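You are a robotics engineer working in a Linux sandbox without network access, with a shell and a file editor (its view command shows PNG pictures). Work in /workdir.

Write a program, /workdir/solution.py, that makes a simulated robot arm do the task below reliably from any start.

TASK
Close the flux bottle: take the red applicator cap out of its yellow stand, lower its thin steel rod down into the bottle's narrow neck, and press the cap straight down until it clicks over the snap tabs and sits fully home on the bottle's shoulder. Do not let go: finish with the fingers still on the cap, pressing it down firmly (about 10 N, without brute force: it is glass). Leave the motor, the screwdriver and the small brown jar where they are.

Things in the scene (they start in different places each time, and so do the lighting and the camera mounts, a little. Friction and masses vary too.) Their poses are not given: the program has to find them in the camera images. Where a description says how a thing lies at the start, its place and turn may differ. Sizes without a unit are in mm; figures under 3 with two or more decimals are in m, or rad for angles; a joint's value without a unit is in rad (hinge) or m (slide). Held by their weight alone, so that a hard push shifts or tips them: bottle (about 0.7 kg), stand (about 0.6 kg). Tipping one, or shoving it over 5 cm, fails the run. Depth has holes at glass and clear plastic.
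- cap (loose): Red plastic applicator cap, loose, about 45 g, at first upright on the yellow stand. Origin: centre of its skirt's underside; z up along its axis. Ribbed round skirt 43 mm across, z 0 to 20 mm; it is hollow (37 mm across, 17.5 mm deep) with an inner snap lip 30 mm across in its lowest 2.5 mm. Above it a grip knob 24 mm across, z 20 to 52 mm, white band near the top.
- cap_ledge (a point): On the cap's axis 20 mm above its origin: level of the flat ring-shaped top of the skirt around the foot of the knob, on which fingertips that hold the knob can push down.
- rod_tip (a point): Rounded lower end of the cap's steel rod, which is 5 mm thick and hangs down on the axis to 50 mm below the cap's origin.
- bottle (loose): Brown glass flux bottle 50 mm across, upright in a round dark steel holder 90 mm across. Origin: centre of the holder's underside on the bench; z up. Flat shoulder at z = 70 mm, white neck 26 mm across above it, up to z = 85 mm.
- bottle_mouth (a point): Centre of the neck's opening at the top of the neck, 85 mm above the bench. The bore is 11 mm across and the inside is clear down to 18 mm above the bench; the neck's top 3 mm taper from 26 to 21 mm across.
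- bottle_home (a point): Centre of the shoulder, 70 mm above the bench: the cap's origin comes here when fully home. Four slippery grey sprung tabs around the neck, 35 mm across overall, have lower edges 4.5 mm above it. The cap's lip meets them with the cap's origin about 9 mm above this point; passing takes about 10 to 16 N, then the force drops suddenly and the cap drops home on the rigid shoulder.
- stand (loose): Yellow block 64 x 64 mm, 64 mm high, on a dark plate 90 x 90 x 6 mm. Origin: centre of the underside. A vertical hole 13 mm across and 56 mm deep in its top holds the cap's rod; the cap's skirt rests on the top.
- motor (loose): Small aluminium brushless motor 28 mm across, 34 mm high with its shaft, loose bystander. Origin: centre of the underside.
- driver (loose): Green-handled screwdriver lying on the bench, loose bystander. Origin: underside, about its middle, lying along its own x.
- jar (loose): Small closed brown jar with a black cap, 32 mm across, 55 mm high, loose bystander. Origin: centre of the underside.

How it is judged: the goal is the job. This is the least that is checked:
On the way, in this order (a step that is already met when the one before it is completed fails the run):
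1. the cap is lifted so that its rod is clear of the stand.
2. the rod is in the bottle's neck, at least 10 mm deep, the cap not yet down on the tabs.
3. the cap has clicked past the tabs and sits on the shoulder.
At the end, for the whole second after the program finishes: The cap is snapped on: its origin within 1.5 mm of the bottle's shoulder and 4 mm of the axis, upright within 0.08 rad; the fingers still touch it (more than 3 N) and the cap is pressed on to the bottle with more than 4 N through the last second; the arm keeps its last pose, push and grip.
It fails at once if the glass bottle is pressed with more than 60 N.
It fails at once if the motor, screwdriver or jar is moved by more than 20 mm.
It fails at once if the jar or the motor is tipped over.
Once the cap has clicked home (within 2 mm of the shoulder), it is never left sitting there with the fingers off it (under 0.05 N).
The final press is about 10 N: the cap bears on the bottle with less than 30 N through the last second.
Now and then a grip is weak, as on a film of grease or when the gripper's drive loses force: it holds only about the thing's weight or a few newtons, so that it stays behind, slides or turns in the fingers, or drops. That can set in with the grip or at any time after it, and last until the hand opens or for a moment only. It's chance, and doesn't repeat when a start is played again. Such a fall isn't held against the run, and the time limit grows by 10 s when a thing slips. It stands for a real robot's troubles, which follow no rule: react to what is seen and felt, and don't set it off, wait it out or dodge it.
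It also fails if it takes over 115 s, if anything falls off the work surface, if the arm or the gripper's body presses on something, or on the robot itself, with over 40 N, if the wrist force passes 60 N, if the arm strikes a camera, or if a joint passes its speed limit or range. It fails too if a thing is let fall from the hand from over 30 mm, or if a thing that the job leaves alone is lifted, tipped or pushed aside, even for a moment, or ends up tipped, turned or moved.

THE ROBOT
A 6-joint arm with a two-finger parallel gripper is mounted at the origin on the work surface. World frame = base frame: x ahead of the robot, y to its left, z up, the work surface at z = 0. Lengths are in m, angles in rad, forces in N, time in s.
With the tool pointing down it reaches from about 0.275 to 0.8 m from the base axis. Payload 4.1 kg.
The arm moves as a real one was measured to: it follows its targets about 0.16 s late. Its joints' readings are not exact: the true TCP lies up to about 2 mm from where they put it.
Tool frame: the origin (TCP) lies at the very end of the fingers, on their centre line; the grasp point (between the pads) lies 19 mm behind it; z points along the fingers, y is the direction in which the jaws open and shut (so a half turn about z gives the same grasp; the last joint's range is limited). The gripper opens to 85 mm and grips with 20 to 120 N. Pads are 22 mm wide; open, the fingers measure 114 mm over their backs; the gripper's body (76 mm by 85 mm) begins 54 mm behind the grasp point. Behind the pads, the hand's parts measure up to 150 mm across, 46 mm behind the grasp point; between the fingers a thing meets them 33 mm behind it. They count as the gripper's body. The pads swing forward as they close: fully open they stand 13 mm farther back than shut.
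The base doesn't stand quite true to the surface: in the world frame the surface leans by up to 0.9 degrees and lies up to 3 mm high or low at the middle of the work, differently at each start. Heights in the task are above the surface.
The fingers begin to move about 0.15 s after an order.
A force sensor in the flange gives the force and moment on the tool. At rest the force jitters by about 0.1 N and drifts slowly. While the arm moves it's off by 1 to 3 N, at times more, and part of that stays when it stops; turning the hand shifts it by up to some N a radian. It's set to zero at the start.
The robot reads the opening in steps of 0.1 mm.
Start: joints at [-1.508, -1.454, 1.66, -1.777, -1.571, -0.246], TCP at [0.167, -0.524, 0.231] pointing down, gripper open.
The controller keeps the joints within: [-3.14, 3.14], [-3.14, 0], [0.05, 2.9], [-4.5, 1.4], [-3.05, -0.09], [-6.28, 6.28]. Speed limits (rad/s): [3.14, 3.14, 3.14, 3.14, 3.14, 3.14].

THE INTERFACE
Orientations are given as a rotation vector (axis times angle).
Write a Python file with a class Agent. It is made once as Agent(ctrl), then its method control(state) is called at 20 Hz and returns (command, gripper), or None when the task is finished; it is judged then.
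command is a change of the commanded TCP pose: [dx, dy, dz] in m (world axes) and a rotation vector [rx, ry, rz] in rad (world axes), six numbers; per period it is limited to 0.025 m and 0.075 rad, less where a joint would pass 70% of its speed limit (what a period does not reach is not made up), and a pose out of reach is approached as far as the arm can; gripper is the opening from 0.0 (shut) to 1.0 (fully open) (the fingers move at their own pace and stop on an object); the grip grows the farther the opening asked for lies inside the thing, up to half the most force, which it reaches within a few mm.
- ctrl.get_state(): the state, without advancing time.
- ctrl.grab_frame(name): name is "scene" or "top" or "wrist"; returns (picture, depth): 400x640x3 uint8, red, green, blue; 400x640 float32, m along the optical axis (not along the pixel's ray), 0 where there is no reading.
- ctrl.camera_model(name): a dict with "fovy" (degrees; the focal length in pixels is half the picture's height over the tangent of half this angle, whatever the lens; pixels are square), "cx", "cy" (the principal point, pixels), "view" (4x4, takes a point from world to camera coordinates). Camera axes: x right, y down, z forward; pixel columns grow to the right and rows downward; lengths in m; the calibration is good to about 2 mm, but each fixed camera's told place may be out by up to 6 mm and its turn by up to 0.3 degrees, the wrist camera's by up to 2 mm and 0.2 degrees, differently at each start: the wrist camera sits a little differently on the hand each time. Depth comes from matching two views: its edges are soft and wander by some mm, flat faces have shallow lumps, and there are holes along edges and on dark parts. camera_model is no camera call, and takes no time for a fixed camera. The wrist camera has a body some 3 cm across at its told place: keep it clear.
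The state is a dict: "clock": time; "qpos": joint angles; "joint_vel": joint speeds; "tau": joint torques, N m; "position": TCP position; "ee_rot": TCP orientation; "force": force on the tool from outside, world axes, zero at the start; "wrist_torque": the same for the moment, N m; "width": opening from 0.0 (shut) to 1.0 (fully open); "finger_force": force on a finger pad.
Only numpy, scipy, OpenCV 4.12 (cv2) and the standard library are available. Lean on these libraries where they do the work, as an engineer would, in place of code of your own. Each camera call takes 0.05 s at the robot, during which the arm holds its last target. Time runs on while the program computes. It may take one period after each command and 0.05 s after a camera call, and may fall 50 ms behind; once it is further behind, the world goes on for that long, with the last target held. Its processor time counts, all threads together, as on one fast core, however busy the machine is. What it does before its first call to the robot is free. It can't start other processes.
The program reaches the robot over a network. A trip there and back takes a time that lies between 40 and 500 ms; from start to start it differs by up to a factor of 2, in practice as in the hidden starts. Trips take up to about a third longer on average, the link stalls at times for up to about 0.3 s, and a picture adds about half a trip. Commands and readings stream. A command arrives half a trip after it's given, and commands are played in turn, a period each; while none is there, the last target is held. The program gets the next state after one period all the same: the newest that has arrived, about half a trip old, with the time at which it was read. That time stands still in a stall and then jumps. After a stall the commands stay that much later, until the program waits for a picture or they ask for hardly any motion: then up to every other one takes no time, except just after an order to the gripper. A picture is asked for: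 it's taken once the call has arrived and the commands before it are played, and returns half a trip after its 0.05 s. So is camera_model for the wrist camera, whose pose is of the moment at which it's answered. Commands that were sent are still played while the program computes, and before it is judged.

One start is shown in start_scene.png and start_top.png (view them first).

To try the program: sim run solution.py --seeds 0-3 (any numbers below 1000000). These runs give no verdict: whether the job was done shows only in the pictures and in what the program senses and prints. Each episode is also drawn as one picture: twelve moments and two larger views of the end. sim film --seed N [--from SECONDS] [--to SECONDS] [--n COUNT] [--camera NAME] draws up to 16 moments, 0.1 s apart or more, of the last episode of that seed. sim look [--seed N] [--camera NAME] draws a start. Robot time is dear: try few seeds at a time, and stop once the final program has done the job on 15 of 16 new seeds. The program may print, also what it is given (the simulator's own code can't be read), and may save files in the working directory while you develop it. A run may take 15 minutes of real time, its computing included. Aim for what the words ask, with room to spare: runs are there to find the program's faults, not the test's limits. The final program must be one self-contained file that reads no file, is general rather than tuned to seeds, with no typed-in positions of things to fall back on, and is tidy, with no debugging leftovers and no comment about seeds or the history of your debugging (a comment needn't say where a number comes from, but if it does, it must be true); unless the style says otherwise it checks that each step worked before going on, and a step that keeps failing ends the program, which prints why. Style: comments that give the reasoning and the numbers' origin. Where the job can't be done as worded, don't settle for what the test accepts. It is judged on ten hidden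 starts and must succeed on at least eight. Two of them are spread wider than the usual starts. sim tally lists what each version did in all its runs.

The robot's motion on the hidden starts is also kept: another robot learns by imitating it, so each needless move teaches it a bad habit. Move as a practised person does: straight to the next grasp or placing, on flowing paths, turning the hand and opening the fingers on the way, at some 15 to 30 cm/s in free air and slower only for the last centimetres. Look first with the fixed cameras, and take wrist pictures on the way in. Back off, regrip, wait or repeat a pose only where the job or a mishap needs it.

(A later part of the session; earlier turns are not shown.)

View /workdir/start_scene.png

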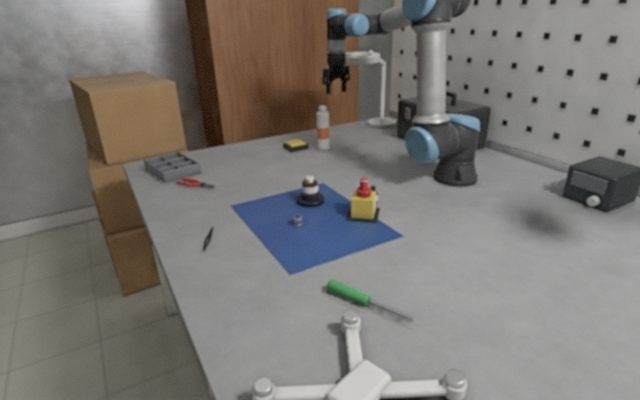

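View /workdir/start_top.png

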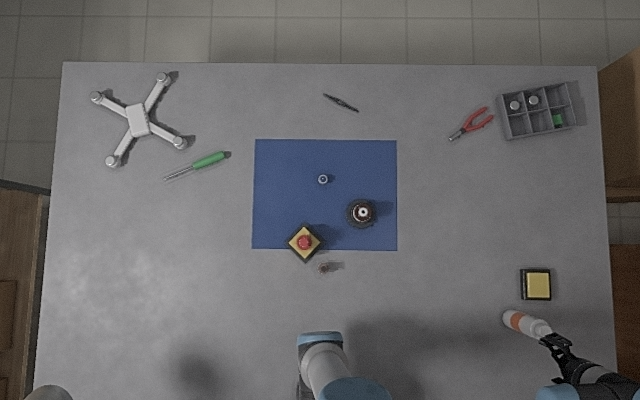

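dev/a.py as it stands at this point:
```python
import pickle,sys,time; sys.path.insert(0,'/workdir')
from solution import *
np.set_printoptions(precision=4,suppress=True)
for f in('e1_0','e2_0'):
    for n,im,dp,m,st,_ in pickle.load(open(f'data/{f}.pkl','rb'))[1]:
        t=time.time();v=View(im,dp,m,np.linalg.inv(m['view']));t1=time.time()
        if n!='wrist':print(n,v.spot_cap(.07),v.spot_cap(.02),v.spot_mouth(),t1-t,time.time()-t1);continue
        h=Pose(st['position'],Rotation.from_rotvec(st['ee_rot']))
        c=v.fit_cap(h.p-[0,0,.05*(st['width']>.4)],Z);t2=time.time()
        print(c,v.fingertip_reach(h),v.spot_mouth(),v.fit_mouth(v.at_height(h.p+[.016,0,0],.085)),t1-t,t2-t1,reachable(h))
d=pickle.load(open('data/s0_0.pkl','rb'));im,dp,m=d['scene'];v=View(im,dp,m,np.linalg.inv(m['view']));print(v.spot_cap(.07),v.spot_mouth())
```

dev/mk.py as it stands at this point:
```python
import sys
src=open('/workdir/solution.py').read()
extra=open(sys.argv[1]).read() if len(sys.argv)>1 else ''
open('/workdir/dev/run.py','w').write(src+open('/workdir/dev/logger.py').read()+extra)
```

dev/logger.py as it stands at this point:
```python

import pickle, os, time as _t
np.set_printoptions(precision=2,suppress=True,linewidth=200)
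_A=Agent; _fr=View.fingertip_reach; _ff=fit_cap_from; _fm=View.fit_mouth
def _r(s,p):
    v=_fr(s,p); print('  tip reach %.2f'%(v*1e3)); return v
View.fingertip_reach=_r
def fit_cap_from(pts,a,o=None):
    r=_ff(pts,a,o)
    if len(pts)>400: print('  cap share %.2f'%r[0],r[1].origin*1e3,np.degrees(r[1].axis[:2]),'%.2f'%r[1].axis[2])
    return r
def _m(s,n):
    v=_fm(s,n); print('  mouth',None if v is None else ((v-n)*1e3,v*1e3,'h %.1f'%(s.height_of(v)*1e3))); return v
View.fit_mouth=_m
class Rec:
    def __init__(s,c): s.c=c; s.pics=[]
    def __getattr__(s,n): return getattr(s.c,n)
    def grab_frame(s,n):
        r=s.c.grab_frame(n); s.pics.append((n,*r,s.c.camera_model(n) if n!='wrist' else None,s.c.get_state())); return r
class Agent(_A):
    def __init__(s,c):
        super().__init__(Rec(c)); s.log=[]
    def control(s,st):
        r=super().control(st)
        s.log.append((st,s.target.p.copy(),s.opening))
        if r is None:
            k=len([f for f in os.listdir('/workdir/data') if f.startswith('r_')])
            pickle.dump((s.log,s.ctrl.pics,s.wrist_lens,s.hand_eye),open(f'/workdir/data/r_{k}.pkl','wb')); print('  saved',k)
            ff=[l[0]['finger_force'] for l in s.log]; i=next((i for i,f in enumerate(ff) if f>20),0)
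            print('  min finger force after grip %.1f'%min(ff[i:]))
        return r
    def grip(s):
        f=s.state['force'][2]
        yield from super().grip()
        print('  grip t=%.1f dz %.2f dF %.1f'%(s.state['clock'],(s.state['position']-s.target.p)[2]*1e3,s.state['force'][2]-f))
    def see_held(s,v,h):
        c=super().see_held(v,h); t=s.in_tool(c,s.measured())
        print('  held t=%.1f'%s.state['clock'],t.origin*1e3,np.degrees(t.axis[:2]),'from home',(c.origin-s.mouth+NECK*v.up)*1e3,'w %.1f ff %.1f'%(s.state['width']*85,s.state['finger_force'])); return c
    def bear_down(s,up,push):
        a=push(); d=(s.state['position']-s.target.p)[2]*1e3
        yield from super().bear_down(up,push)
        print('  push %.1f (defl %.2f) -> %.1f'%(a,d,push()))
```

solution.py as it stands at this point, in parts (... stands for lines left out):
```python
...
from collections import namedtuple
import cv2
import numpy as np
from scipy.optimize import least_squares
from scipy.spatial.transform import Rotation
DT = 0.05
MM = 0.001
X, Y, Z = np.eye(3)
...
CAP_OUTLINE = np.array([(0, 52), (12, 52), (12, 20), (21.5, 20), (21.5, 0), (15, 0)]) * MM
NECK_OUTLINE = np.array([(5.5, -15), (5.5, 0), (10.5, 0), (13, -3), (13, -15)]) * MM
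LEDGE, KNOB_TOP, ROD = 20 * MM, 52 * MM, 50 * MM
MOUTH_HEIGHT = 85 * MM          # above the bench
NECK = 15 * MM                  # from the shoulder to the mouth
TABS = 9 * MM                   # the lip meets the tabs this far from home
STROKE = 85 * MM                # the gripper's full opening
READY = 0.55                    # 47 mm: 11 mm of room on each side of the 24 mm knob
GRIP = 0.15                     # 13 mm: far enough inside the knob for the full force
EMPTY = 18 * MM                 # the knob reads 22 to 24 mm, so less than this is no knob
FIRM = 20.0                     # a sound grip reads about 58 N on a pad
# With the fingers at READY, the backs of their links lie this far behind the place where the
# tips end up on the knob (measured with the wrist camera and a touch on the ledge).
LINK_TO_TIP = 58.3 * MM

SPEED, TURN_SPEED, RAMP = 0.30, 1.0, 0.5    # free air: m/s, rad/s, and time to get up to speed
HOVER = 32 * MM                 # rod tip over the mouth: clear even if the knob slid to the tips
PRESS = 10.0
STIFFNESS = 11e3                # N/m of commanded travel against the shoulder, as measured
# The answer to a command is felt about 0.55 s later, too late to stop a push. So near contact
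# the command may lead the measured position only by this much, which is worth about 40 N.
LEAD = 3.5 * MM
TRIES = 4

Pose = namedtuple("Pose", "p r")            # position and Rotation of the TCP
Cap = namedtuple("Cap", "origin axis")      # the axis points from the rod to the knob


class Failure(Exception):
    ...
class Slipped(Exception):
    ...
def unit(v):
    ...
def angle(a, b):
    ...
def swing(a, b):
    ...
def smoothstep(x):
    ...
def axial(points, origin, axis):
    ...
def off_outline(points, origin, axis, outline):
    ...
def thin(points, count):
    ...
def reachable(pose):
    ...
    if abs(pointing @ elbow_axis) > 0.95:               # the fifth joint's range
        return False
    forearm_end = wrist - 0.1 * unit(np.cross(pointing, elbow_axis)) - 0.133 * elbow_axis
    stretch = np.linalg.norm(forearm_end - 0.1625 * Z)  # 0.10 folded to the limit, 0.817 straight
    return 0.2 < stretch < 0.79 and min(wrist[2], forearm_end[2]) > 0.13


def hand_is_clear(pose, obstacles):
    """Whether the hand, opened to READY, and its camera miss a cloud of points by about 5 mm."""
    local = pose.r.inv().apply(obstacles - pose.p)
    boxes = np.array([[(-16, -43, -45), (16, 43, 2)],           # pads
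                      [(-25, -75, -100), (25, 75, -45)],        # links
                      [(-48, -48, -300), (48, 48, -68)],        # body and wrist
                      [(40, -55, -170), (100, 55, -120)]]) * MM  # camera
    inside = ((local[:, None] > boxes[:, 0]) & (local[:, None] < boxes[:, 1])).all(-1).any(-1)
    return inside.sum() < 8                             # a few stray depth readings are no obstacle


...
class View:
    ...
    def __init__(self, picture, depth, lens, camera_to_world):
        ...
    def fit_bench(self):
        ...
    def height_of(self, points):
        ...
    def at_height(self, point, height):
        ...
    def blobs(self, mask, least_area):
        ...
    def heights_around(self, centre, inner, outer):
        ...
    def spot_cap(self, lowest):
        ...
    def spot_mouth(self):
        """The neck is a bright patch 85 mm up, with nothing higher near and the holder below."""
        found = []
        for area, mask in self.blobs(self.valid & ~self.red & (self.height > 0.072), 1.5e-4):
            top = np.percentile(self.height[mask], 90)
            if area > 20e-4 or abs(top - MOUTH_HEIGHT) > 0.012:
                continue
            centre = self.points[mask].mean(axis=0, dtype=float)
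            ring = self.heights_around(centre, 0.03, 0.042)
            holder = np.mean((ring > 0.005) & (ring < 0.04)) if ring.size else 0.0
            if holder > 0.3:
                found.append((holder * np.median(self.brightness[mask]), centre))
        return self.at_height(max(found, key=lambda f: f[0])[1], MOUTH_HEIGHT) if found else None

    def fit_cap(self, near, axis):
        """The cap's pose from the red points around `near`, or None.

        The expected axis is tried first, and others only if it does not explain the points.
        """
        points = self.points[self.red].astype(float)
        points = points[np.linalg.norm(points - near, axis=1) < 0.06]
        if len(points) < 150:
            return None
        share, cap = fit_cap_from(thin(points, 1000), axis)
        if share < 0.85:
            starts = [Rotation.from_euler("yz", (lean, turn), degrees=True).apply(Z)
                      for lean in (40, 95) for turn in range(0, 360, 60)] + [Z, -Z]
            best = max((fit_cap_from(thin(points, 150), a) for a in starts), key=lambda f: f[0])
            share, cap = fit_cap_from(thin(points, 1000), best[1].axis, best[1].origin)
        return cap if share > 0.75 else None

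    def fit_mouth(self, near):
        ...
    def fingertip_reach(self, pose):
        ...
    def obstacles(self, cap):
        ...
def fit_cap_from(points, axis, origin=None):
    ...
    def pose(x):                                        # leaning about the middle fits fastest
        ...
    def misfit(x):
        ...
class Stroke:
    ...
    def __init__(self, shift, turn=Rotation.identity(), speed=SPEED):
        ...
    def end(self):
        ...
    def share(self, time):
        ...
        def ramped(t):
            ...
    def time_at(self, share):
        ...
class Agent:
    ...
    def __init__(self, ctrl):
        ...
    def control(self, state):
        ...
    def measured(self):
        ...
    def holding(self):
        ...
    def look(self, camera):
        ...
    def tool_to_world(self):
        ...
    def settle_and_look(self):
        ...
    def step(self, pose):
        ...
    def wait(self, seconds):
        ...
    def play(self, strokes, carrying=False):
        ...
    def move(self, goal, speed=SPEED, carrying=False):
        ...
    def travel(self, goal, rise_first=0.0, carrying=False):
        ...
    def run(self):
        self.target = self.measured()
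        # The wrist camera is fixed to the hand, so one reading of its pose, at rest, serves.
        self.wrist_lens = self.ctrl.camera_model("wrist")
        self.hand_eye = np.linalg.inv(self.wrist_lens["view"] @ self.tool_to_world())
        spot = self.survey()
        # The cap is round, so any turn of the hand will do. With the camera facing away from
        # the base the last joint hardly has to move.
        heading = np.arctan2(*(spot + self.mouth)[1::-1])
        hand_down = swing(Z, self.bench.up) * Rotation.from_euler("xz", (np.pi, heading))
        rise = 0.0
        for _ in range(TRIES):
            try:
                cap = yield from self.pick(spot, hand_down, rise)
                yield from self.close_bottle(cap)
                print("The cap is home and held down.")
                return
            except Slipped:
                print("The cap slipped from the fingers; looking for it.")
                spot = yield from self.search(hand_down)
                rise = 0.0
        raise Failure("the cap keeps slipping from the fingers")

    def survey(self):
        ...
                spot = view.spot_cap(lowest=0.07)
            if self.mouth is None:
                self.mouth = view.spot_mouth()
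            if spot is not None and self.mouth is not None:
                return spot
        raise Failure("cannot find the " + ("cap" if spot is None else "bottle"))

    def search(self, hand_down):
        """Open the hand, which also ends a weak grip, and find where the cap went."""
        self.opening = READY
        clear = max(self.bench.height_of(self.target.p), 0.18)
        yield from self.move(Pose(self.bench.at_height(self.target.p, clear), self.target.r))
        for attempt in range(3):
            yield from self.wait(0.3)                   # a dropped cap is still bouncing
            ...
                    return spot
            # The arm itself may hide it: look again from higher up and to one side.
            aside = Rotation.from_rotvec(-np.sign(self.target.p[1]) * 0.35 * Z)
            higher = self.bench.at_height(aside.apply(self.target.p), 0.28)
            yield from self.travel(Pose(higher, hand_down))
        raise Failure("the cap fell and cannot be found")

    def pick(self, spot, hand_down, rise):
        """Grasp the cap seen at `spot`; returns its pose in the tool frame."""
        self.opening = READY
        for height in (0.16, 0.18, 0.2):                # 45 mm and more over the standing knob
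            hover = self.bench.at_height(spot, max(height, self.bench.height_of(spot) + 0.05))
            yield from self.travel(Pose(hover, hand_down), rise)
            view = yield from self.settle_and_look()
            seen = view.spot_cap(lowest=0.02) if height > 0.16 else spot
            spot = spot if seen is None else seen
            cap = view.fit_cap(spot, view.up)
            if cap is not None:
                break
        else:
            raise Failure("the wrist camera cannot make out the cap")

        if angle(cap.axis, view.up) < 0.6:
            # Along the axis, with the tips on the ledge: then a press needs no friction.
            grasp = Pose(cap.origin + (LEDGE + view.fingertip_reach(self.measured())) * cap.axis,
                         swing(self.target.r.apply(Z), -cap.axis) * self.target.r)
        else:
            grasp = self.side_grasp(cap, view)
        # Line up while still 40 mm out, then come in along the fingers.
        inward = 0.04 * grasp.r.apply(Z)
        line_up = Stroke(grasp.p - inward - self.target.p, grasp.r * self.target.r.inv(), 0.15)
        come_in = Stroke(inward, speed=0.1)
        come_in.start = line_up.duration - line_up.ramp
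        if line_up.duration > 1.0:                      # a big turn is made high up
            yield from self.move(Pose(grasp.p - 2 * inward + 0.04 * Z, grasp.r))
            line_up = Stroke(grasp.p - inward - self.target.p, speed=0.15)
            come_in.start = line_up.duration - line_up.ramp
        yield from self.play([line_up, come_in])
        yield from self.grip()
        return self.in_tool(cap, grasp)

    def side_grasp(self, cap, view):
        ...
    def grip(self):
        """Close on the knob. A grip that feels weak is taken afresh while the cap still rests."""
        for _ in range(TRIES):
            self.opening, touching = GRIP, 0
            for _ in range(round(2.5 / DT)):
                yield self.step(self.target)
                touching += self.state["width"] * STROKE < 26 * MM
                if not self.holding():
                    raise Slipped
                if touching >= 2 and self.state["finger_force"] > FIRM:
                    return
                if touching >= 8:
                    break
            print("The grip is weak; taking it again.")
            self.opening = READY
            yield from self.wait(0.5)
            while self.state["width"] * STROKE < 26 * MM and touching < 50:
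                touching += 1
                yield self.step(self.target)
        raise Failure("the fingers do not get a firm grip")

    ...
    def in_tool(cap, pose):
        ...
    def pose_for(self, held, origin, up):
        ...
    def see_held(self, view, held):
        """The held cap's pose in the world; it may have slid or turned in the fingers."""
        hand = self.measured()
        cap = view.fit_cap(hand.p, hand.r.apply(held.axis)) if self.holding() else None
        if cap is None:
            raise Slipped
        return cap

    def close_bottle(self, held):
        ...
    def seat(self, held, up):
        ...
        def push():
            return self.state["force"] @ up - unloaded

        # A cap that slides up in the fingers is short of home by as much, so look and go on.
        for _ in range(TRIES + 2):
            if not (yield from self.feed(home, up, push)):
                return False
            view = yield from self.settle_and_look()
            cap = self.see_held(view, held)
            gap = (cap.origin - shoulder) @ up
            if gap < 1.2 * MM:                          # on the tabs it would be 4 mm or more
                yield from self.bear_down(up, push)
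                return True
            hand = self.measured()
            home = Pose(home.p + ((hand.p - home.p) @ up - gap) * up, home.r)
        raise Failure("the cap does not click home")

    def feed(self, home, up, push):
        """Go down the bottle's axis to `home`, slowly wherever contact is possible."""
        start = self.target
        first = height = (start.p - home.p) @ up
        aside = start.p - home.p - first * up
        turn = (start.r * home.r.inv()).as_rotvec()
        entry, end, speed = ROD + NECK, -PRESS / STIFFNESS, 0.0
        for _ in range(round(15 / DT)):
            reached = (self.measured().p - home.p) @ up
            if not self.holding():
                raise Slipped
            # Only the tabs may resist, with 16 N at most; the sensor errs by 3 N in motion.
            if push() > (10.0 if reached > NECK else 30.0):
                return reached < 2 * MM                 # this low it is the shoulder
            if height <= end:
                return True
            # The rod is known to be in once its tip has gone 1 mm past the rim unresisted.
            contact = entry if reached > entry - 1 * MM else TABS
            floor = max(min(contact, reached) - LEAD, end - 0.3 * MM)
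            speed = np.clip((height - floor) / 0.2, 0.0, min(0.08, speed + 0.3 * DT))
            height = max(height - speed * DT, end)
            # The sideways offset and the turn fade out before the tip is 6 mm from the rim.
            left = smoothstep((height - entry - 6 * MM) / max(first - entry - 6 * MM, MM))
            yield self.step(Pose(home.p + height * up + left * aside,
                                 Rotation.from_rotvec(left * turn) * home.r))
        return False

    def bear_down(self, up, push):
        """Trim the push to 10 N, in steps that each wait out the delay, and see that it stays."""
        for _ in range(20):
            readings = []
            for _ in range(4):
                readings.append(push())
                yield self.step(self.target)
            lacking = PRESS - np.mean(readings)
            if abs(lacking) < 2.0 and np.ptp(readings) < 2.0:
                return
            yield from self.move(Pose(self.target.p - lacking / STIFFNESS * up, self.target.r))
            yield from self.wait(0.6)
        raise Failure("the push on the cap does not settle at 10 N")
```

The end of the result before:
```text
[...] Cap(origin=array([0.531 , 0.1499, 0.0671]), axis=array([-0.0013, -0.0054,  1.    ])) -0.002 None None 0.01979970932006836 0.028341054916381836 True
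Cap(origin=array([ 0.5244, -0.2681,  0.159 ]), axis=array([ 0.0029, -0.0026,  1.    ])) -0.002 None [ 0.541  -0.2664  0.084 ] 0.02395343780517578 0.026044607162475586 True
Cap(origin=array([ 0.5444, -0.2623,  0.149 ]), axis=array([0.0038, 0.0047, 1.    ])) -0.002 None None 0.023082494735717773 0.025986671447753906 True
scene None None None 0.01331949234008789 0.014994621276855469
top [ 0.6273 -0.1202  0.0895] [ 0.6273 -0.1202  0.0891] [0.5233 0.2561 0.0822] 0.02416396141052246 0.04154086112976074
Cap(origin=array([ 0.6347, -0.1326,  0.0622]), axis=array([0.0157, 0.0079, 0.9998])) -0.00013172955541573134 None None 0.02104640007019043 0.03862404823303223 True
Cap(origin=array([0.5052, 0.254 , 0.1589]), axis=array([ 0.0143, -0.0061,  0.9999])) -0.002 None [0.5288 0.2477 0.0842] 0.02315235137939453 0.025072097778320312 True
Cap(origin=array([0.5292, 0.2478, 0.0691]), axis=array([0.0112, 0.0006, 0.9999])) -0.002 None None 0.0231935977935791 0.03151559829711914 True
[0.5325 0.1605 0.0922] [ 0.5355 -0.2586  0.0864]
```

```bash
cd /workdir; python3 - <<'E'
s=open('solution.py').read()
s=s.replace('''        for area, mask in self.blobs(self.valid & ~self.red & (self.height > 0.072), 1.5e-4):
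''','''        band = self.valid & ~self.red & (np.abs(self.height - MOUTH_HEIGHT) < 0.014)
        for area, mask in self.blobs(band, 1.5e-4):
''').replace('abs(top - MOUTH_HEIGHT) > 0.012','abs(top - MOUTH_HEIGHT) > 0.008').replace("with nothing higher near and the holder below","with the holder's low disc around it").replace('thin(points, 1000)','thin(points, 2000)')
open('solution.py','w').write(s)
s=open('dev/logger.py').read()
s=s.replace("'h %.1f'%(s.height_of(v)*1e3)","'h %.1f'%(s.height_of(v)*1e3),np.degrees(s.up[:2])")
open('dev/logger.py','w').write(s)
E
python3 dev/a.py | grep -c None; python3 dev/mk.py; sim run dev/run.py --seeds 2-4
```

```text
9
seed 2: ran (17.09 s, 0.17 s of it while the program computed)
  peaks (forces smoothed over 0.04 s; joint_speed as a share of its limit): {'wrist_N': 16.14, 'joint_speed': 0.28}
  printed:
      cap share 0.98 [436.37 142.98  62.72] [-0.23 -0.4 ] 1.00
      tip reach 0.64
      grip t=6.6 dz 0.60 dF 8.1
      cap share 0.94 [ 525.55 -133.26  167.21] [ 0.02 -0.35] 1.00
      held t=9.3 [-0.27  0.18 21.06] [ 0.34 -0.27] from home [-15.21  -5.36  96.5 ] w 22.4 ff 58.7
      mouth (array([-7.8 , -6.61, -4.92]), array([ 532.92, -134.6 ,   80.79]), 'h 84.6', array([-0.12, -0.32]))
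      cap share 0.94 [ 533.59 -134.9    66.1 ] [-0.26 -0.26] 1.00
      held t=14.3 [-0.3   0.19 21.02] [ 0.35 -0.25] from home [ 0.63 -0.41  0.3 ] w 22.3 ff 65.7
      push 16.5 (defl 1.18) -> 8.3
    The cap is home and held down.
      saved 0
      min finger force after grip 58.2
seed 3: ran (19.31 s, 0.11 s of it while the program computed)
  peaks (forces smoothed over 0.04 s; joint_speed as a share of its limit): {'wrist_N': 15.08, 'joint_speed': 0.19}
  printed:
      cap share 0.97 [ 518.59 -253.92   59.31] [-0.59 -0.17] 1.00
      tip reach -0.68
      grip t=6.7 dz 0.86 dF 8.8
      cap share 0.96 [494.35 276.51 165.42] [-0.74 -0.37] 1.00
      held t=10.4 [ 0.09 -0.19 20.06] [0.06 0.33] from home [-15.52  -4.88  96.18] w 22.4 ff 58.7
      mouth (array([ 0.46,  3.42, -1.97]), array([510.08, 284.8 ,  82.27]), 'h 84.5', array([-0.92, -0.05]))
      cap share 0.97 [510.99 285.12  67.61] [-1.05 -0.08] 1.00
      held t=16.1 [ 0.05 -0.26 20.02] [0.09 0.31] from home [0.68 0.32 0.34] w 22.3 ff 64.8
      push 16.3 (defl 1.21) -> 9.3
    The cap is home and held down.
      saved 2
      min finger force after grip 44.1
seed 4: ran (16.21 s, 0.17 s of it while the program computed)
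  peaks (forces smoothed over 0.04 s; joint_speed as a share of its limit): {'wrist_N': 12.06, 'joint_speed': 0.27}
  printed:
      cap share 0.98 [468.46 179.29  64.48] [0.48 0.36] 1.00
      tip reach 1.70
      grip t=6.6 dz 0.62 dF 9.4
      cap share 0.97 [ 661.39 -173.17  161.26] [ 0.72 -0.08] 1.00
      held t=9.6 [-0.01 -0.26 22.42] [0.13 0.24] from home [-13.36  -3.86  96.2 ] w 22.4 ff 58.7
      mouth (array([ 5.07, -1.96,  4.  ]), array([ 680.  , -171.19,   84.05]), 'h 84.6', array([0.71, 0.3 ]))
      cap share 0.96 [ 680.22 -171.45   69.27] [0.68 0.59] 1.00
      held t=14.4 [-0.01 -0.18 22.38] [ 0.2  -0.01] from home [ 0.43 -0.19  0.21] w 22.3 ff 62.9
      push 10.6 (defl 1.08) -> 10.9
    The cap is home and held down.
      saved 1
      min finger force after grip 58.3
seed 2 drawn, picture: /workdir/pics/film_6_2.png
seed 3 drawn, picture: /workdir/pics/film_6_3.png
seed 4 drawn, picture: /workdir/pics/film_6_4.png
3 run
```

```bash
cd /workdir; cat > dev/plot.py <<'E'
import pickle,sys,numpy as np,cv2
rows=[]
for k in sys.argv[1:]:
    log=pickle.load(open(f'data/r_{k}.pkl','rb'))[0]
    t=np.array([l[0]['clock'] for l in log]);P=np.array([l[0]['position'] for l in log]);F=np.array([l[0]['force'] for l in log])
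    ff=np.array([l[0]['finger_force'] for l in log]);w=np.array([l[0]['width'] for l in log])
    u=np.r_[True,np.diff(t)>1e-4];t,P,F,ff,w=t[u],P[u],F[u],ff[u],w[u];v=np.linalg.norm(np.gradient(P,t,axis=0),axis=1)
    im=np.full((380,1500,3),255,'u1');sc=1100/t[-1]
    for s in range(int(t[-1])+1): cv2.line(im,(int(s*sc),0),(int(s*sc),380),(225,225,225));cv2.putText(im,str(s),(int(s*sc),375),0,.35,(0,0,0))
    cv2.line(im,(0,320),(1100,320),(180,180,180))
    for y,c in((v*900,(255,0,0)),(P[:,2]*1200,(0,150,0)),(F[:,2]*8,(0,0,255)),(ff*2,(200,0,200)),(w*85,(0,160,220))):
        cv2.polylines(im,[np.c_[t*sc,320-y].astype('i4')],False,c,1,cv2.LINE_AA)
    cv2.polylines(im,[np.c_[1350-P[:,1]*400,370-P[:,2]*1200].astype('i4')],False,(0,0,0),1,cv2.LINE_AA)
    rows.append(im)
cv2.imwrite('pics/a.png',np.vstack(rows))
E
python3 dev/plot.py 0 1 2
```

View /workdir/pics/a.png

View /workdir/pics/film_6_3.png

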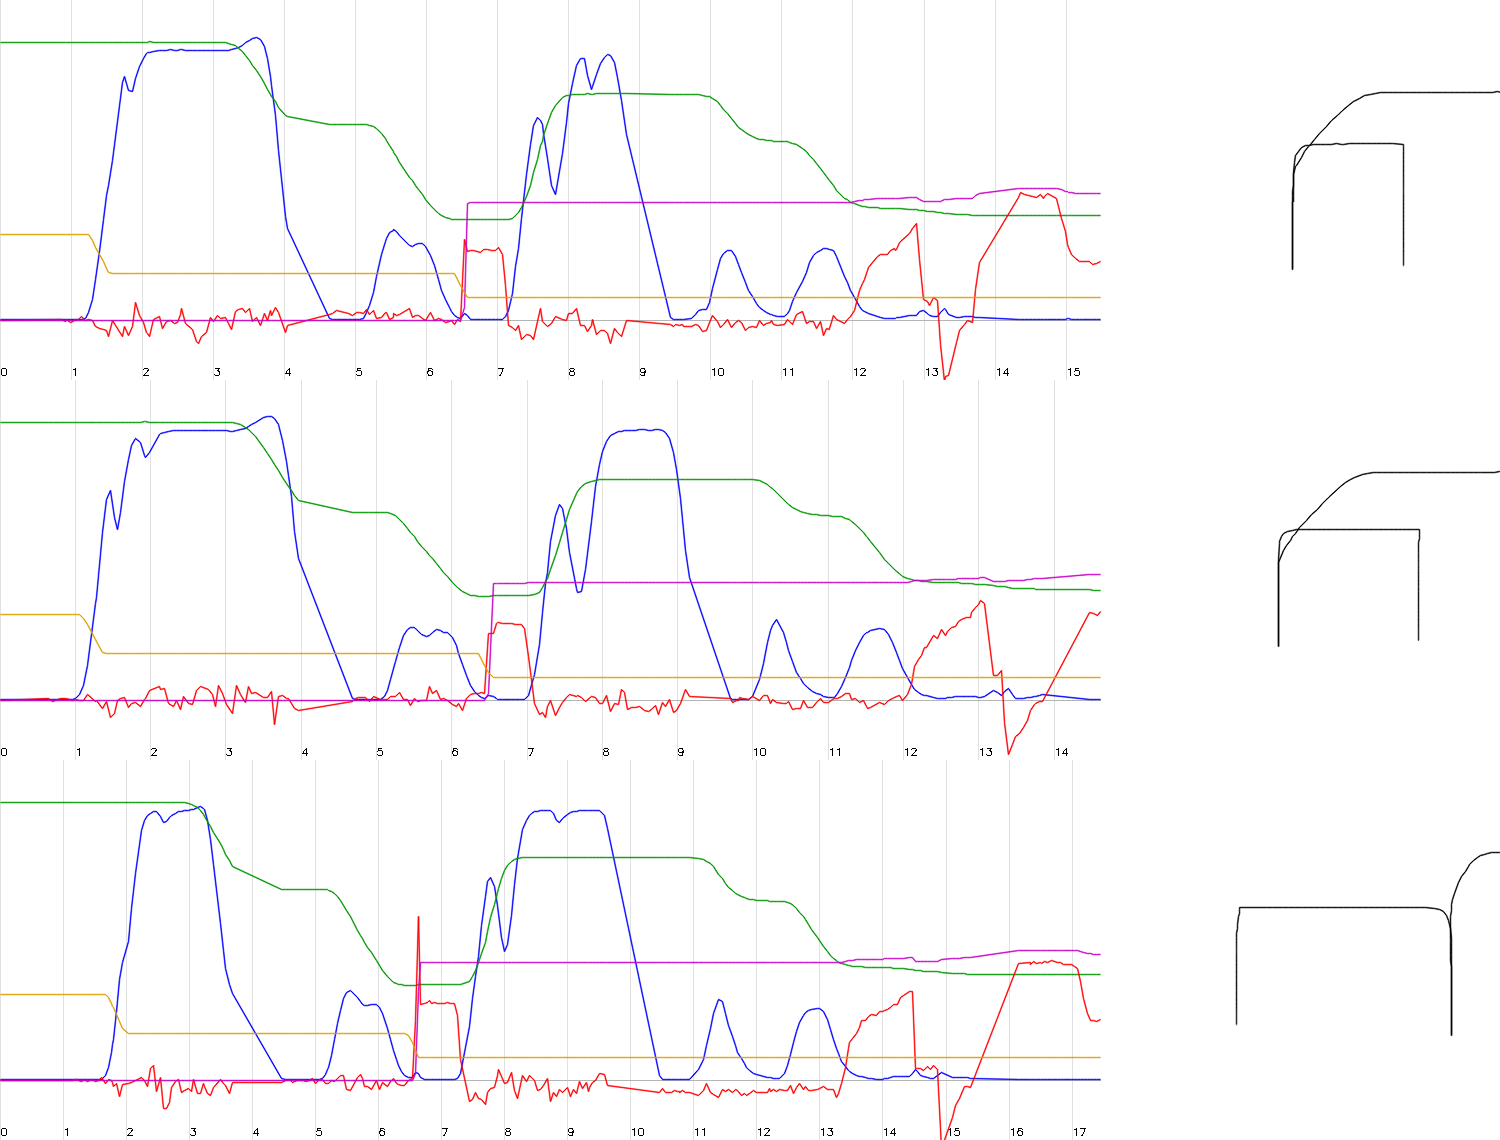

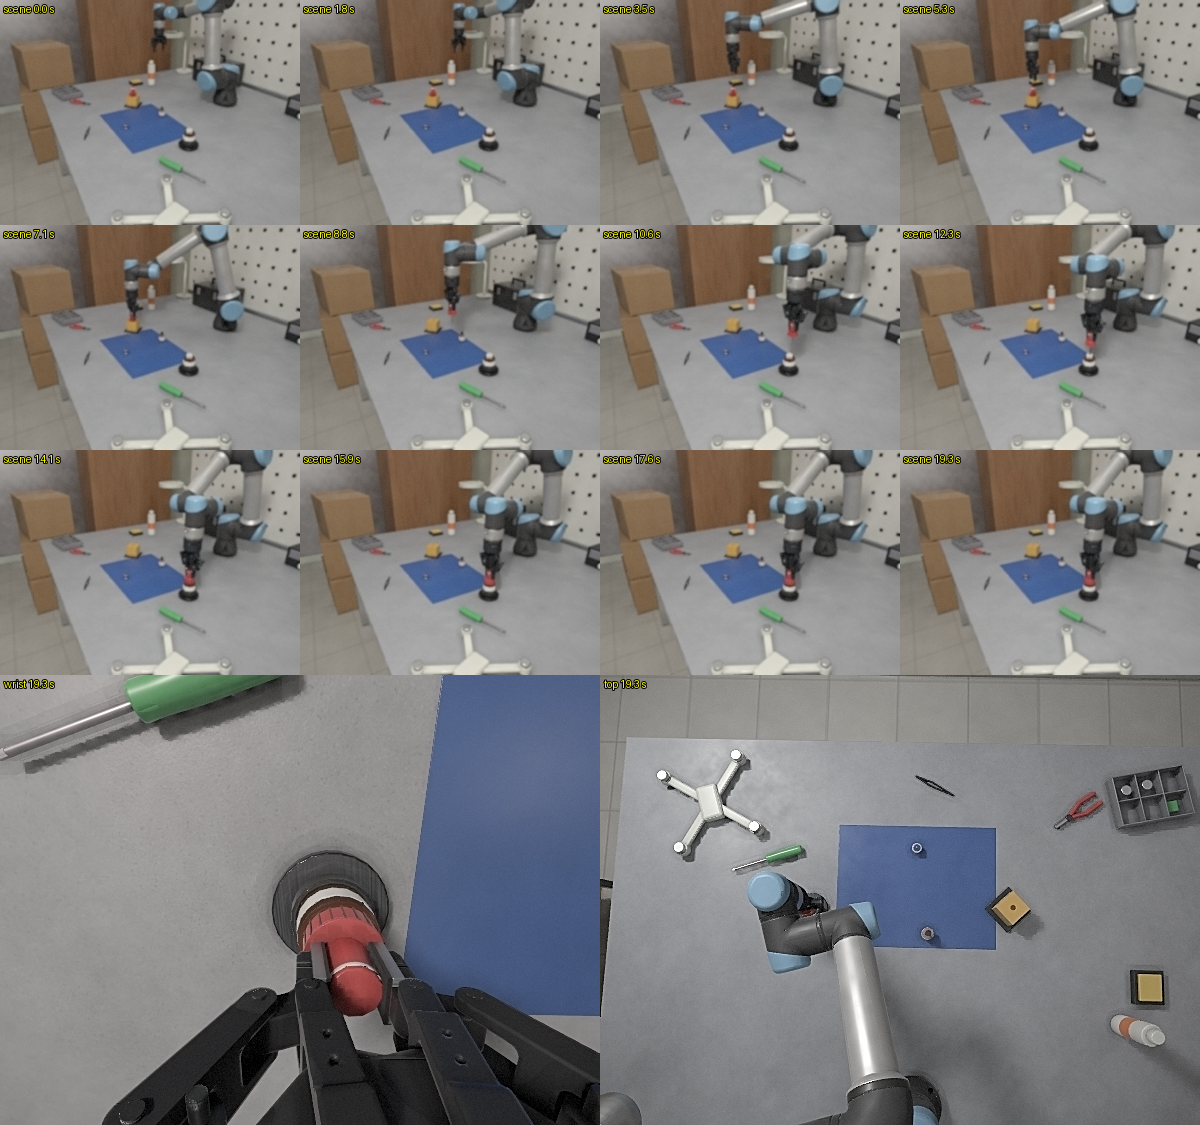

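```bash
cd /workdir; python3 - <<'E'
s=open('solution.py').read()
def rep(a,b):
    global s
    assert s.count(a)==1,a
    s=s.replace(a,b)
rep("58.3 * MM","58.5 * MM")
rep('''        rise = 0.0
        for _ in range(TRIES):
            try:
                cap = yield from self.pick(spot, hand_down, rise)
                yield from self.close_bottle(cap)''','''        for _ in range(TRIES):
            try:
                held = yield from self.pick(spot, hand_down)
                yield from self.close_bottle(held)''')
rep('''hand_down)
                rise = 0.0
''','''hand_down)
''')
rep("spot, hand_down, rise):","spot, hand_down):")
rep("Pose(hover, hand_down), rise)","Pose(hover, hand_down))")
rep('''        hand = self.measured()
        cap = view.fit_cap(hand.p, hand.r.apply(held.axis)) if self.holding() else None
        if cap is None:
            raise Slipped
        return cap
''','''        for _ in range(TRIES):
            if not self.holding():
                raise Slipped
            hand = self.measured()
            cap = view.fit_cap(hand.p, hand.r.apply(held.axis))
            if cap is not None:
                return cap
            view = self.look("wrist")
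        raise Failure("the wrist camera cannot make out the held cap")
''')
rep('''        first = height = (start.p - home.p) @ up
        aside = start.p - home.p - first * up
''','''        height = (start.p - home.p) @ up
        aside = start.p - home.p - height * up
''')
rep('''        entry, end, speed = ROD + NECK, -PRESS / STIFFNESS, 0.0
        for _ in range(round(15 / DT)):
''','''        # Soft depth rounds off the rim, which makes the bottle look 0.3 mm lower than it is.
        entry, end, speed = ROD + NECK, 0.3 * MM - PRESS / STIFFNESS, 0.0
        for period in range(1, round(15 / DT)):
''')
rep('''            speed = np.clip(''','''            # The sideways offset and the turn fade out while the tip is still above the rim.
            left = 1 - smoothstep(period * DT / 0.5)
            if left > 0 and height > entry:
                floor = entry + 2 * MM
            speed = np.clip(''')
rep('''            # The sideways offset and the turn fade out before the tip is 6 mm from the rim.
            left = smoothstep((height - entry - 6 * MM) / max(first - entry - 6 * MM, MM))
''','')
open('solution.py','w').write(s)
E
python3 dev/mk.py; sim run dev/run.py --seeds 5-10
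```

```text
seed 5: ran (19.59 s, 0.28 s of it while the program computed)
  peaks (forces smoothed over 0.04 s; joint_speed as a share of its limit): {'wrist_N': 20.99, 'joint_speed': 0.19}
  printed:
      cap share 0.97 [ 607.47 -276.33   56.58] [-0.16 -0.62] 1.00
      tip reach 1.10
      grip t=6.6 dz 0.91 dF 5.6
      cap share 0.31 [430.56 113.89 185.27] [ 17.69 -34.49] 0.74
      cap share 0.89 [436.58 101.66 165.92] [ 0.5  -0.38] 1.00
      held t=9.9 [-0.29  0.63 21.69] [ 0.41 -0.45] from home [-15.27  -3.63  96.34] w 22.4 ff 58.8
      mouth (array([ 1.38, -3.27, -2.01]), array([453.22, 101.91,  82.57]), 'h 84.6', array([-0.05, -0.44]))
      cap share 0.91 [453.8  101.83  68.05] [-0.07 -0.39] 1.00
      held t=15.5 [-0.4   0.7  21.65] [ 0.53 -0.49] from home [ 0.56 -0.19  0.48] w 22.3 ff 65.7
      push 21.0 (defl 1.05) -> 11.4
    The cap is home and held down.
      saved 4
      min finger force after grip 58.7
seed 6: ran (17.28 s, 0.11 s of it while the program computed)
  peaks (forces smoothed over 0.04 s; joint_speed as a share of its limit): {'wrist_N': 12.95, 'joint_speed': 0.25}
  printed:
      cap share 0.97 [536.77 184.59  66.34] [0.97 0.2 ] 1.00
      tip reach -0.97
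      grip t=6.5 dz 0.94 dF 10.6
      cap share 0.94 [ 499.41 -204.02  170.15] [0.52 0.09] 1.00
      held t=9.6 [-0.56  0.57 19.46] [-0.05  0.02] from home [-13.98  -4.48  96.52] w 22.4 ff 59.0
      mouth (array([ 0.28, -3.35, -1.81]), array([ 513.87, -202.91,   86.82]), 'h 84.7', array([ 0.75, -0.06]))
      cap share 0.93 [ 513.99 -203.13   72.21] [ 0.77 -0.05] 1.00
      held t=14.5 [-0.69  0.43 19.39] [0.07 0.09] from home [ 0.32 -0.25  0.38] w 22.3 ff 64.1
      push 13.4 (defl 0.93) -> 8.8
    The cap is home and held down.
      saved 3
      min finger force after grip 58.8
seed 7: ran (20.57 s, 0.14 s of it while the program computed)
  peaks (forces smoothed over 0.04 s; joint_speed as a share of its limit): {'wrist_N': 21.37, 'joint_speed': 0.2}
  printed:
      cap share 0.97 [ 537.59 -145.45   62.26] [-0.01 -0.13] 1.00
      tip reach -0.00
      grip t=6.8 dz 0.58 dF 7.0
      cap share 0.91 [407.62 195.   165.97] [-0.54 -0.6 ] 1.00
      held t=9.9 [ 0.2  -0.66 20.27] [ 0.05 -0.03] from home [-14.89  -5.5   96.69] w 22.4 ff 58.8
      mouth (array([1.52, 2.64, 2.36]), array([423.93, 203.03,  86.64]), 'h 84.6', array([-0.39, -0.38]))
      cap share 0.92 [424.4  203.18  72.02] [-0.4  -0.43] 1.00
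      held t=15.5 [ 0.02 -0.64 20.23] [0.16 0.01] from home [0.36 0.06 0.38] w 22.3 ff 64.9
      push 19.5 (defl 0.95) -> 8.0
    The cap is home and held down.
      saved 5
      min finger force after grip 58.5
seed 8: ran (36.13 s, 0.17 s of it while the program computed)
  peaks (forces smoothed over 0.04 s; joint_speed as a share of its limit): {'wrist_N': 15.59, 'joint_speed': 0.25}
  printed:
      cap share 0.97 [498.91  88.36  62.95] [0.24 0.37] 1.00
      tip reach -0.22
      grip t=6.6 dz 0.69 dF 8.5
      cap share 0.93 [ 389.2  -166.2   170.71] [ 0.47 -0.01] 1.00
      held t=9.2 [-0.79 -0.96 20.  ] [0.18 0.06] from home [-14.83  -1.89  96.75] w 22.4 ff 58.7
      mouth (array([-2.55, -1.43, -3.6 ]), array([ 401.59, -165.66,   85.37]), 'h 84.5', array([0.43, 0.32]))
      cap share 0.93 [ 401.79 -165.84   70.48] [0.46 0.44] 1.00
      held t=14.4 [-0.81 -1.03 19.91] [ 0.28 -0.02] from home [ 0.3  -0.1   0.11] w 22.3 ff 64.8
    Stopped: the push on the cap does not settle at 10 N
      saved 8
      min finger force after grip 58.4
seed 9: ran (16.44 s, 0.12 s of it while the program computed)
  peaks (forces smoothed over 0.04 s; joint_speed as a share of its limit): {'wrist_N': 11.9, 'joint_speed': 0.2}
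  printed:
      cap share 0.98 [ 466.65 -249.19   64.9 ] [0.41 0.27] 1.00
      tip reach -0.25
      grip t=5.9 dz 0.50 dF 5.6
      cap share 0.97 [535.51 306.8  165.94] [0.81 0.14] 1.00
      held t=9.5 [-0.25  0.52 20.22] [0.26 0.21] from home [-13.38  -5.5   96.46] w 22.4 ff 58.7
      mouth (array([-5.49, -3.23, -2.52]), array([543.49, 309.24,  81.95]), 'h 84.5', array([0.34, 0.62]))
      cap share 0.97 [543.65 309.21  67.11] [0.24 0.61] 1.00
      held t=14.6 [-0.25  0.54 20.17] [0.23 0.18] from home [0.26 0.15 0.15] w 22.3 ff 62.2
      push 9.4 (defl 0.71) -> 9.1
    The cap is home and held down.
      saved 6
      min finger force after grip 58.6
seed 10: ran (17.51 s, 0.1 s of it while the program computed)
  peaks (forces smoothed over 0.04 s; joint_speed as a share of its limit): {'wrist_N': 11.49, 'joint_speed': 0.22}
  printed:
      cap share 0.98 [564.83  63.02  63.3 ] [ 0.66 -0.26] 1.00
      tip reach 1.46
      grip t=6.9 dz 0.37 dF 4.5
      cap share 0.96 [ 650.03 -202.28  163.55] [ 0.54 -0.66] 1.00
      held t=9.8 [-0.05 -1.6  21.74] [-0.08  0.13] from home [-13.61  -1.7   96.66] w 22.4 ff 58.7
      mouth (array([-0.28, -1.46, -0.39]), array([ 663.55, -202.1 ,   81.5 ]), 'h 84.5', array([ 0.71, -0.23]))
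      cap share 0.95 [ 663.7  -202.37   66.68] [ 0.49 -0.02] 1.00
      held t=15.5 [ 0.03 -1.45 21.77] [-0.24 -0.03] from home [ 0.37 -0.34  0.18] w 22.3 ff 61.2
      push 9.0 (defl 0.83) -> 8.9
    The cap is home and held down.
      saved 7
      min finger force after grip 58.6
seed 5 drawn, picture: /workdir/pics/film_12_5.png
seed 6 drawn, picture: /workdir/pics/film_12_6.png
seed 7 drawn, picture: /workdir/pics/film_12_7.png
seed 8 drawn, picture: /workdir/pics/film_12_8.png
seed 9 drawn, picture: /workdir/pics/film_12_9.png
seed 10 drawn, picture: /workdir/pics/film_12_10.png
6 run
```

```bash
cd /workdir; cat > dev/a.py <<'E'
import pickle,sys,time; sys.path.insert(0,'/workdir')
from solution import *
np.set_printoptions(precision=2,suppress=True)
log=pickle.load(open('data/r_8.pkl','rb'))[0]
z=log[-1][1][2]
for st,p,g in log[-400:-300:3]: print('%.2f %.2f %.2f %.1f'%(st['clock'],(p[2]-z)*1e3,(st['position'][2]-z)*1e3,st['force'][2]))
out=[]
for k in (4,5,3,8,7):
    log,pics,lens,he=pickle.load(open(f'data/r_{k}.pkl','rb'))
    n,im,dp,m,st=pics[2];T=np.eye(4);T[:3,:3]=Rotation.from_rotvec(st['ee_rot']).as_matrix();T[:3,3]=st['position']
    v=View(im,dp,lens,T@he);a=im[...,::-1].copy();b=a.copy();b[v.red]=(0,255,0)
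    out.append(cv2.resize(np.vstack([a[130:330,290:440],b[130:330,290:440]]),None,fx=2,fy=2,interpolation=0))
cv2.imwrite('pics/a.png',np.hstack(out))
E
python3 dev/a.py
```

View /workdir/pics/a.png

```text
14.56 -0.03 0.60 14.7
14.68 0.01 0.61 14.7
14.84 0.42 0.60 14.5
14.97 0.42 0.59 14.8
15.17 0.42 0.62 12.4
15.30 0.42 0.69 6.4
15.46 0.42 0.69 5.0
15.61 0.42 0.69 4.8
15.70 0.21 0.69 4.8
15.90 -0.00 0.70 5.1
16.02 -0.00 0.69 4.9
16.18 -0.00 0.67 7.2
16.33 -0.00 0.62 13.2
16.51 -0.00 0.61 14.2
16.65 -0.00 0.60 14.3
16.80 0.38 0.60 14.4
16.95 0.41 0.60 14.2
17.10 0.41 0.61 14.1
17.26 0.41 0.65 8.2
17.36 0.41 0.68 5.6
17.55 0.41 0.70 5.2
17.60 0.38 0.70 4.9
17.81 0.00 0.69 5.0
17.98 0.00 0.69 4.8
18.09 0.00 0.70 5.1
18.30 0.00 0.62 12.5
18.45 0.00 0.60 13.7
18.57 0.00 0.59 13.8
18.72 0.19 0.60 13.8
18.86 0.38 0.61 14.0
18.99 0.38 0.61 13.6
19.21 0.38 0.62 11.0
19.35 0.38 0.67 6.1
19.48 0.38 0.68 5.6
```

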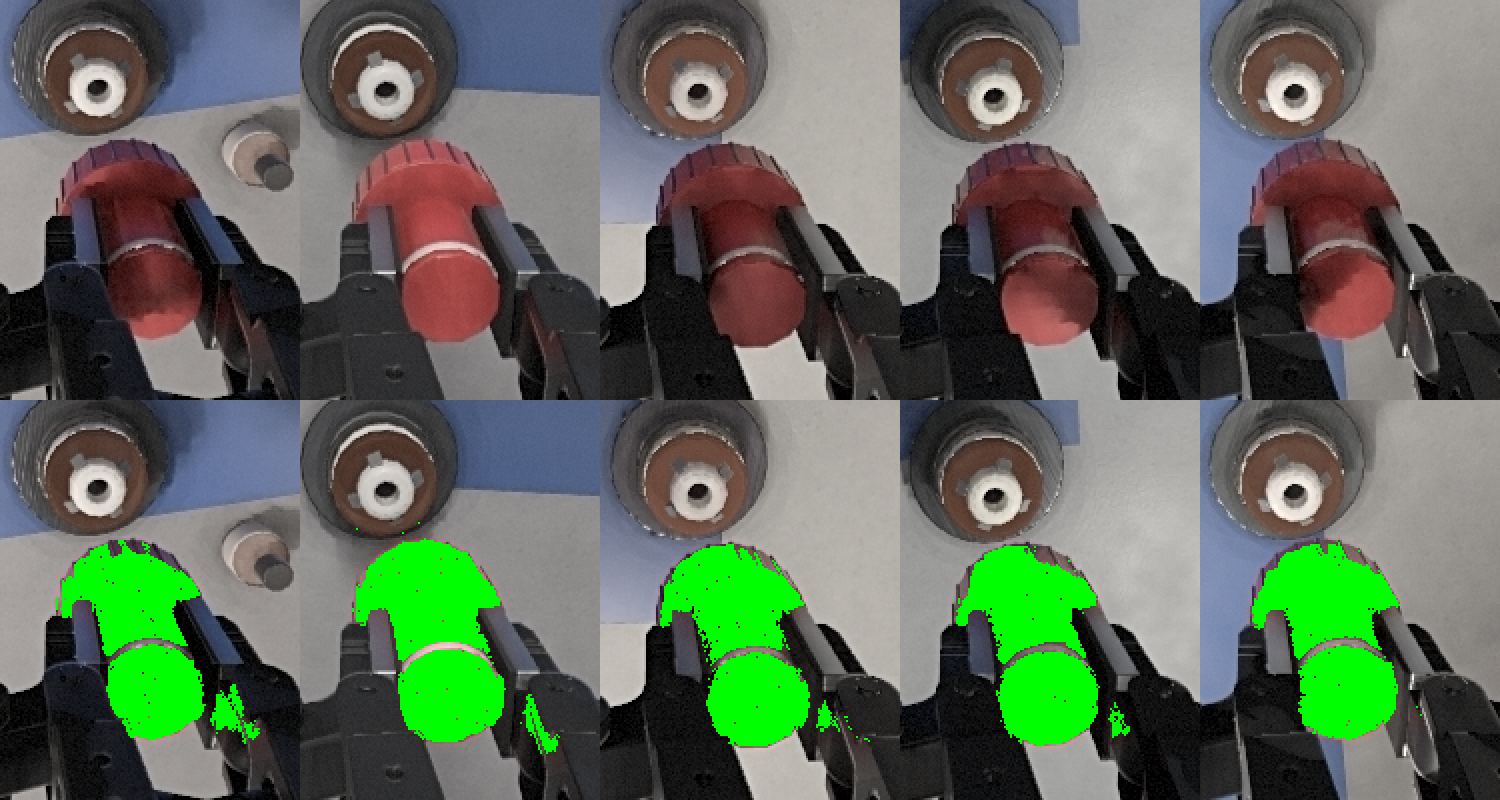

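```bash
cd /workdir; python3 - <<'E'
s=open('solution.py').read()
def rep(a,b):
    global s
    assert s.count(a)==1,a
    s=s.replace(a,b)
rep('''STIFFNESS = 11e3                # N/m of commanded travel against the shoulder, as measured
# The answer to a command is felt about 0.55 s later, too late to stop a push. So near contact
# the command may lead the measured position only by this much, which is worth about 40 N.
LEAD = 3.5 * MM
''','')
rep('''def hand_is_clear(''','''def stiffness(pose):
    """N per m of command when pushing down. The joints give, so it falls with the lever squared.

    Measured on the bottle: 23 N/mm at 0.44 m from the base, 10 N/mm at 0.7 m.
    """
    return 4.4e3 / (pose.p[0] ** 2 + pose.p[1] ** 2)


def hand_is_clear(''')
rep('''    def fit_cap(self, near, axis):
        """The cap's pose from the red points around `near`, or None.

        The expected axis is tried first, and others only if it does not explain the points.
        """
        points = self.points[self.red].astype(float)
        points = points[np.linalg.norm(points - near, axis=1) < 0.06]
''','''    def fit_cap(self, near, axis, hand):
        """The cap's pose from the red points around `near`, or None.

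        The expected axis is tried first, and others only if it does not explain the points.
        """
        points = self.points[self.red].astype(float)
        # The glossy fingers mirror the cap's red, so the space that they fill is left out.
        _, y, z = hand.r.inv().apply(points - hand.p).T
        fingers = (z < -37 * MM) | ((z < -2 * MM) & (np.abs(y) > 14 * MM))
        points = points[~fingers & (np.linalg.norm(points - near, axis=1) < 0.06)]
''')
rep("view.fit_cap(spot, view.up)","view.fit_cap(spot, view.up, self.measured())")
rep("hand.r.apply(held.axis))\n","hand.r.apply(held.axis), hand)\n")
rep('''PRESS / STIFFNESS, 0.0
''','''PRESS / stiffness(home), 0.0
        # The answer to a command is felt about 0.55 s later, too late to stop a push. So near
        # contact the command leads the measured position by no more than is worth some 50 N.
        lead = np.clip(50.0 / stiffness(home), 2.4 * MM, 4 * MM)
''')
rep("- LEAD,","- lead,")
rep('''        for _ in range(20):
            readings = []
''','''        gain, before = 0.9 / stiffness(self.target), 0.0
        for _ in range(20):
            readings = []
''')
rep('''            yield from self.move(Pose(self.target.p - lacking / STIFFNESS * up, self.target.r))
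''','''            if lacking * before < 0:                    # overshot: stiffer than reckoned
                gain *= 0.6
            before = lacking
            yield from self.move(Pose(self.target.p - gain * lacking * up, self.target.r))
''')
open('solution.py','w').write(s)
E
cat > dev/drop.py <<'E'

_B=Agent
class Agent(_B):
    """Test only: loosen the fingers once, part-way through the carry."""
    n=None
    def control(s,st):
        r=super().control(st)
        if r is None: return r
        if s.n is None and st['finger_force']>20: s.n=0
        if s.n is not None:
            s.n+=1
            if 22<=s.n<29: return r[0],0.33
        return r
    def side_grasp(s,c,v):
        g=super().side_grasp(c,v); print('  side grasp',g.p*1e3,g.r.apply(Z),'t %.1f'%s.state['clock']); return g
E
python3 dev/mk.py dev/drop.py; sim run dev/run.py --seeds 11-13
```

```text
seed 11: ran (25.98 s, 0.46 s of it while the program computed)
  peaks (forces smoothed over 0.04 s; joint_speed as a share of its limit): {'wrist_N': 13.43, 'joint_speed': 0.35}
  printed:
      cap share 0.97 [387.99 232.12  57.32] [-0.37  0.69] 1.00
      tip reach 0.85
      grip t=7.0 dz 0.76 dF 11.3
    The cap slipped from the fingers; looking for it.
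      cap share 0.33 [482.87 -47.25  -4.64] [ 16.28 -20.99] 0.89
      cap share 0.89 [495.63 -73.77  21.65] [-20.34  50.77] -0.30
      side grasp [484.16 -44.4   12.91] [-0.05 -0.56 -0.83] t 12.4
      grip t=17.4 dz 0.17 dF 1.7
      cap share 0.97 [ 569.26 -242.14  163.57] [-1.3   0.74] 1.00
      held t=21.2 [-34.49   1.07   8.03] [55.8  -1.17] from home [ 4.28 13.77 94.23] w 21.1 ff 59.1
      mouth None
    The neck is not in clear view; looking again.
      cap share 0.97 [ 567.56 -240.77  166.28] [-1.04  0.3 ] 1.00
      held t=22.2 [-34.46   1.28   8.06] [55.78 -1.49] from home [ 2.6  15.17 96.94] w 21.1 ff 59.1
      mouth None
    The neck is not in clear view; looking again.
      cap share 0.96 [ 567.07 -240.61  166.19] [-0.27  0.52] 1.00
      held t=23.4 [-34.57   1.04   8.05] [55.81 -1.11] from home [ 2.1  15.33 96.85] w 21.1 ff 59.1
      mouth None
    The neck is not in clear view; looking again.
      cap share 0.96 [ 567.5  -240.58  166.39] [-0.99  0.47] 1.00
      held t=24.5 [-34.47   1.19   8.02] [55.79 -1.42] from home [ 2.51 15.36 97.04] w 21.1 ff 59.1
      mouth None
    The neck is not in clear view; looking again.
    Stopped: the cap does not go on to the bottle
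      saved 11
      min finger force after grip 0.0
seed 12: ran (13.12 s, 0.27 s of it while the program computed)
  peaks (forces smoothed over 0.04 s; joint_speed as a share of its limit): {'wrist_N': 11.41, 'joint_speed': 0.25}
  printed:
      cap share 0.98 [422.74 -67.49  64.53] [-0.32  0.63] 1.00
      tip reach -0.73
      grip t=6.0 dz 0.61 dF 9.5
    The cap slipped from the fingers; looking for it.
      cap share 0.40 [558.98  19.84   0.38] [ -1.34 -33.6 ] 0.81
      cap share 0.92 [552.11 -15.01  26.49] [15.74 52.55] -0.29
    Stopped: the fallen cap lies where the hand cannot get at it
      saved 9
      min finger force after grip 0.0
seed 13: ran (13.06 s, 0.36 s of it while the program computed)
  peaks (forces smoothed over 0.04 s; joint_speed as a share of its limit): {'wrist_N': 6.57, 'joint_speed': 0.2}
  printed:
      cap share 0.97 [577.32 -97.37  63.37] [0.16 0.34] 1.00
      tip reach -0.93
      grip t=6.0 dz 0.52 dF 5.3
    The cap slipped from the fingers; looking for it.
      cap share 0.25 [420.34  45.9    4.69] [24.15 13.25] 0.88
      cap share 0.77 [441.24  63.26  27.23] [-37.59 -40.06] -0.28
    Stopped: the fallen cap lies where the hand cannot get at it
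      saved 10
      min finger force after grip 0.0
seed 11 drawn, picture: /workdir/pics/film_15_11.png
seed 12 drawn, picture: /workdir/pics/film_15_12.png
seed 13 drawn, picture: /workdir/pics/film_15_13.png
3 run
```

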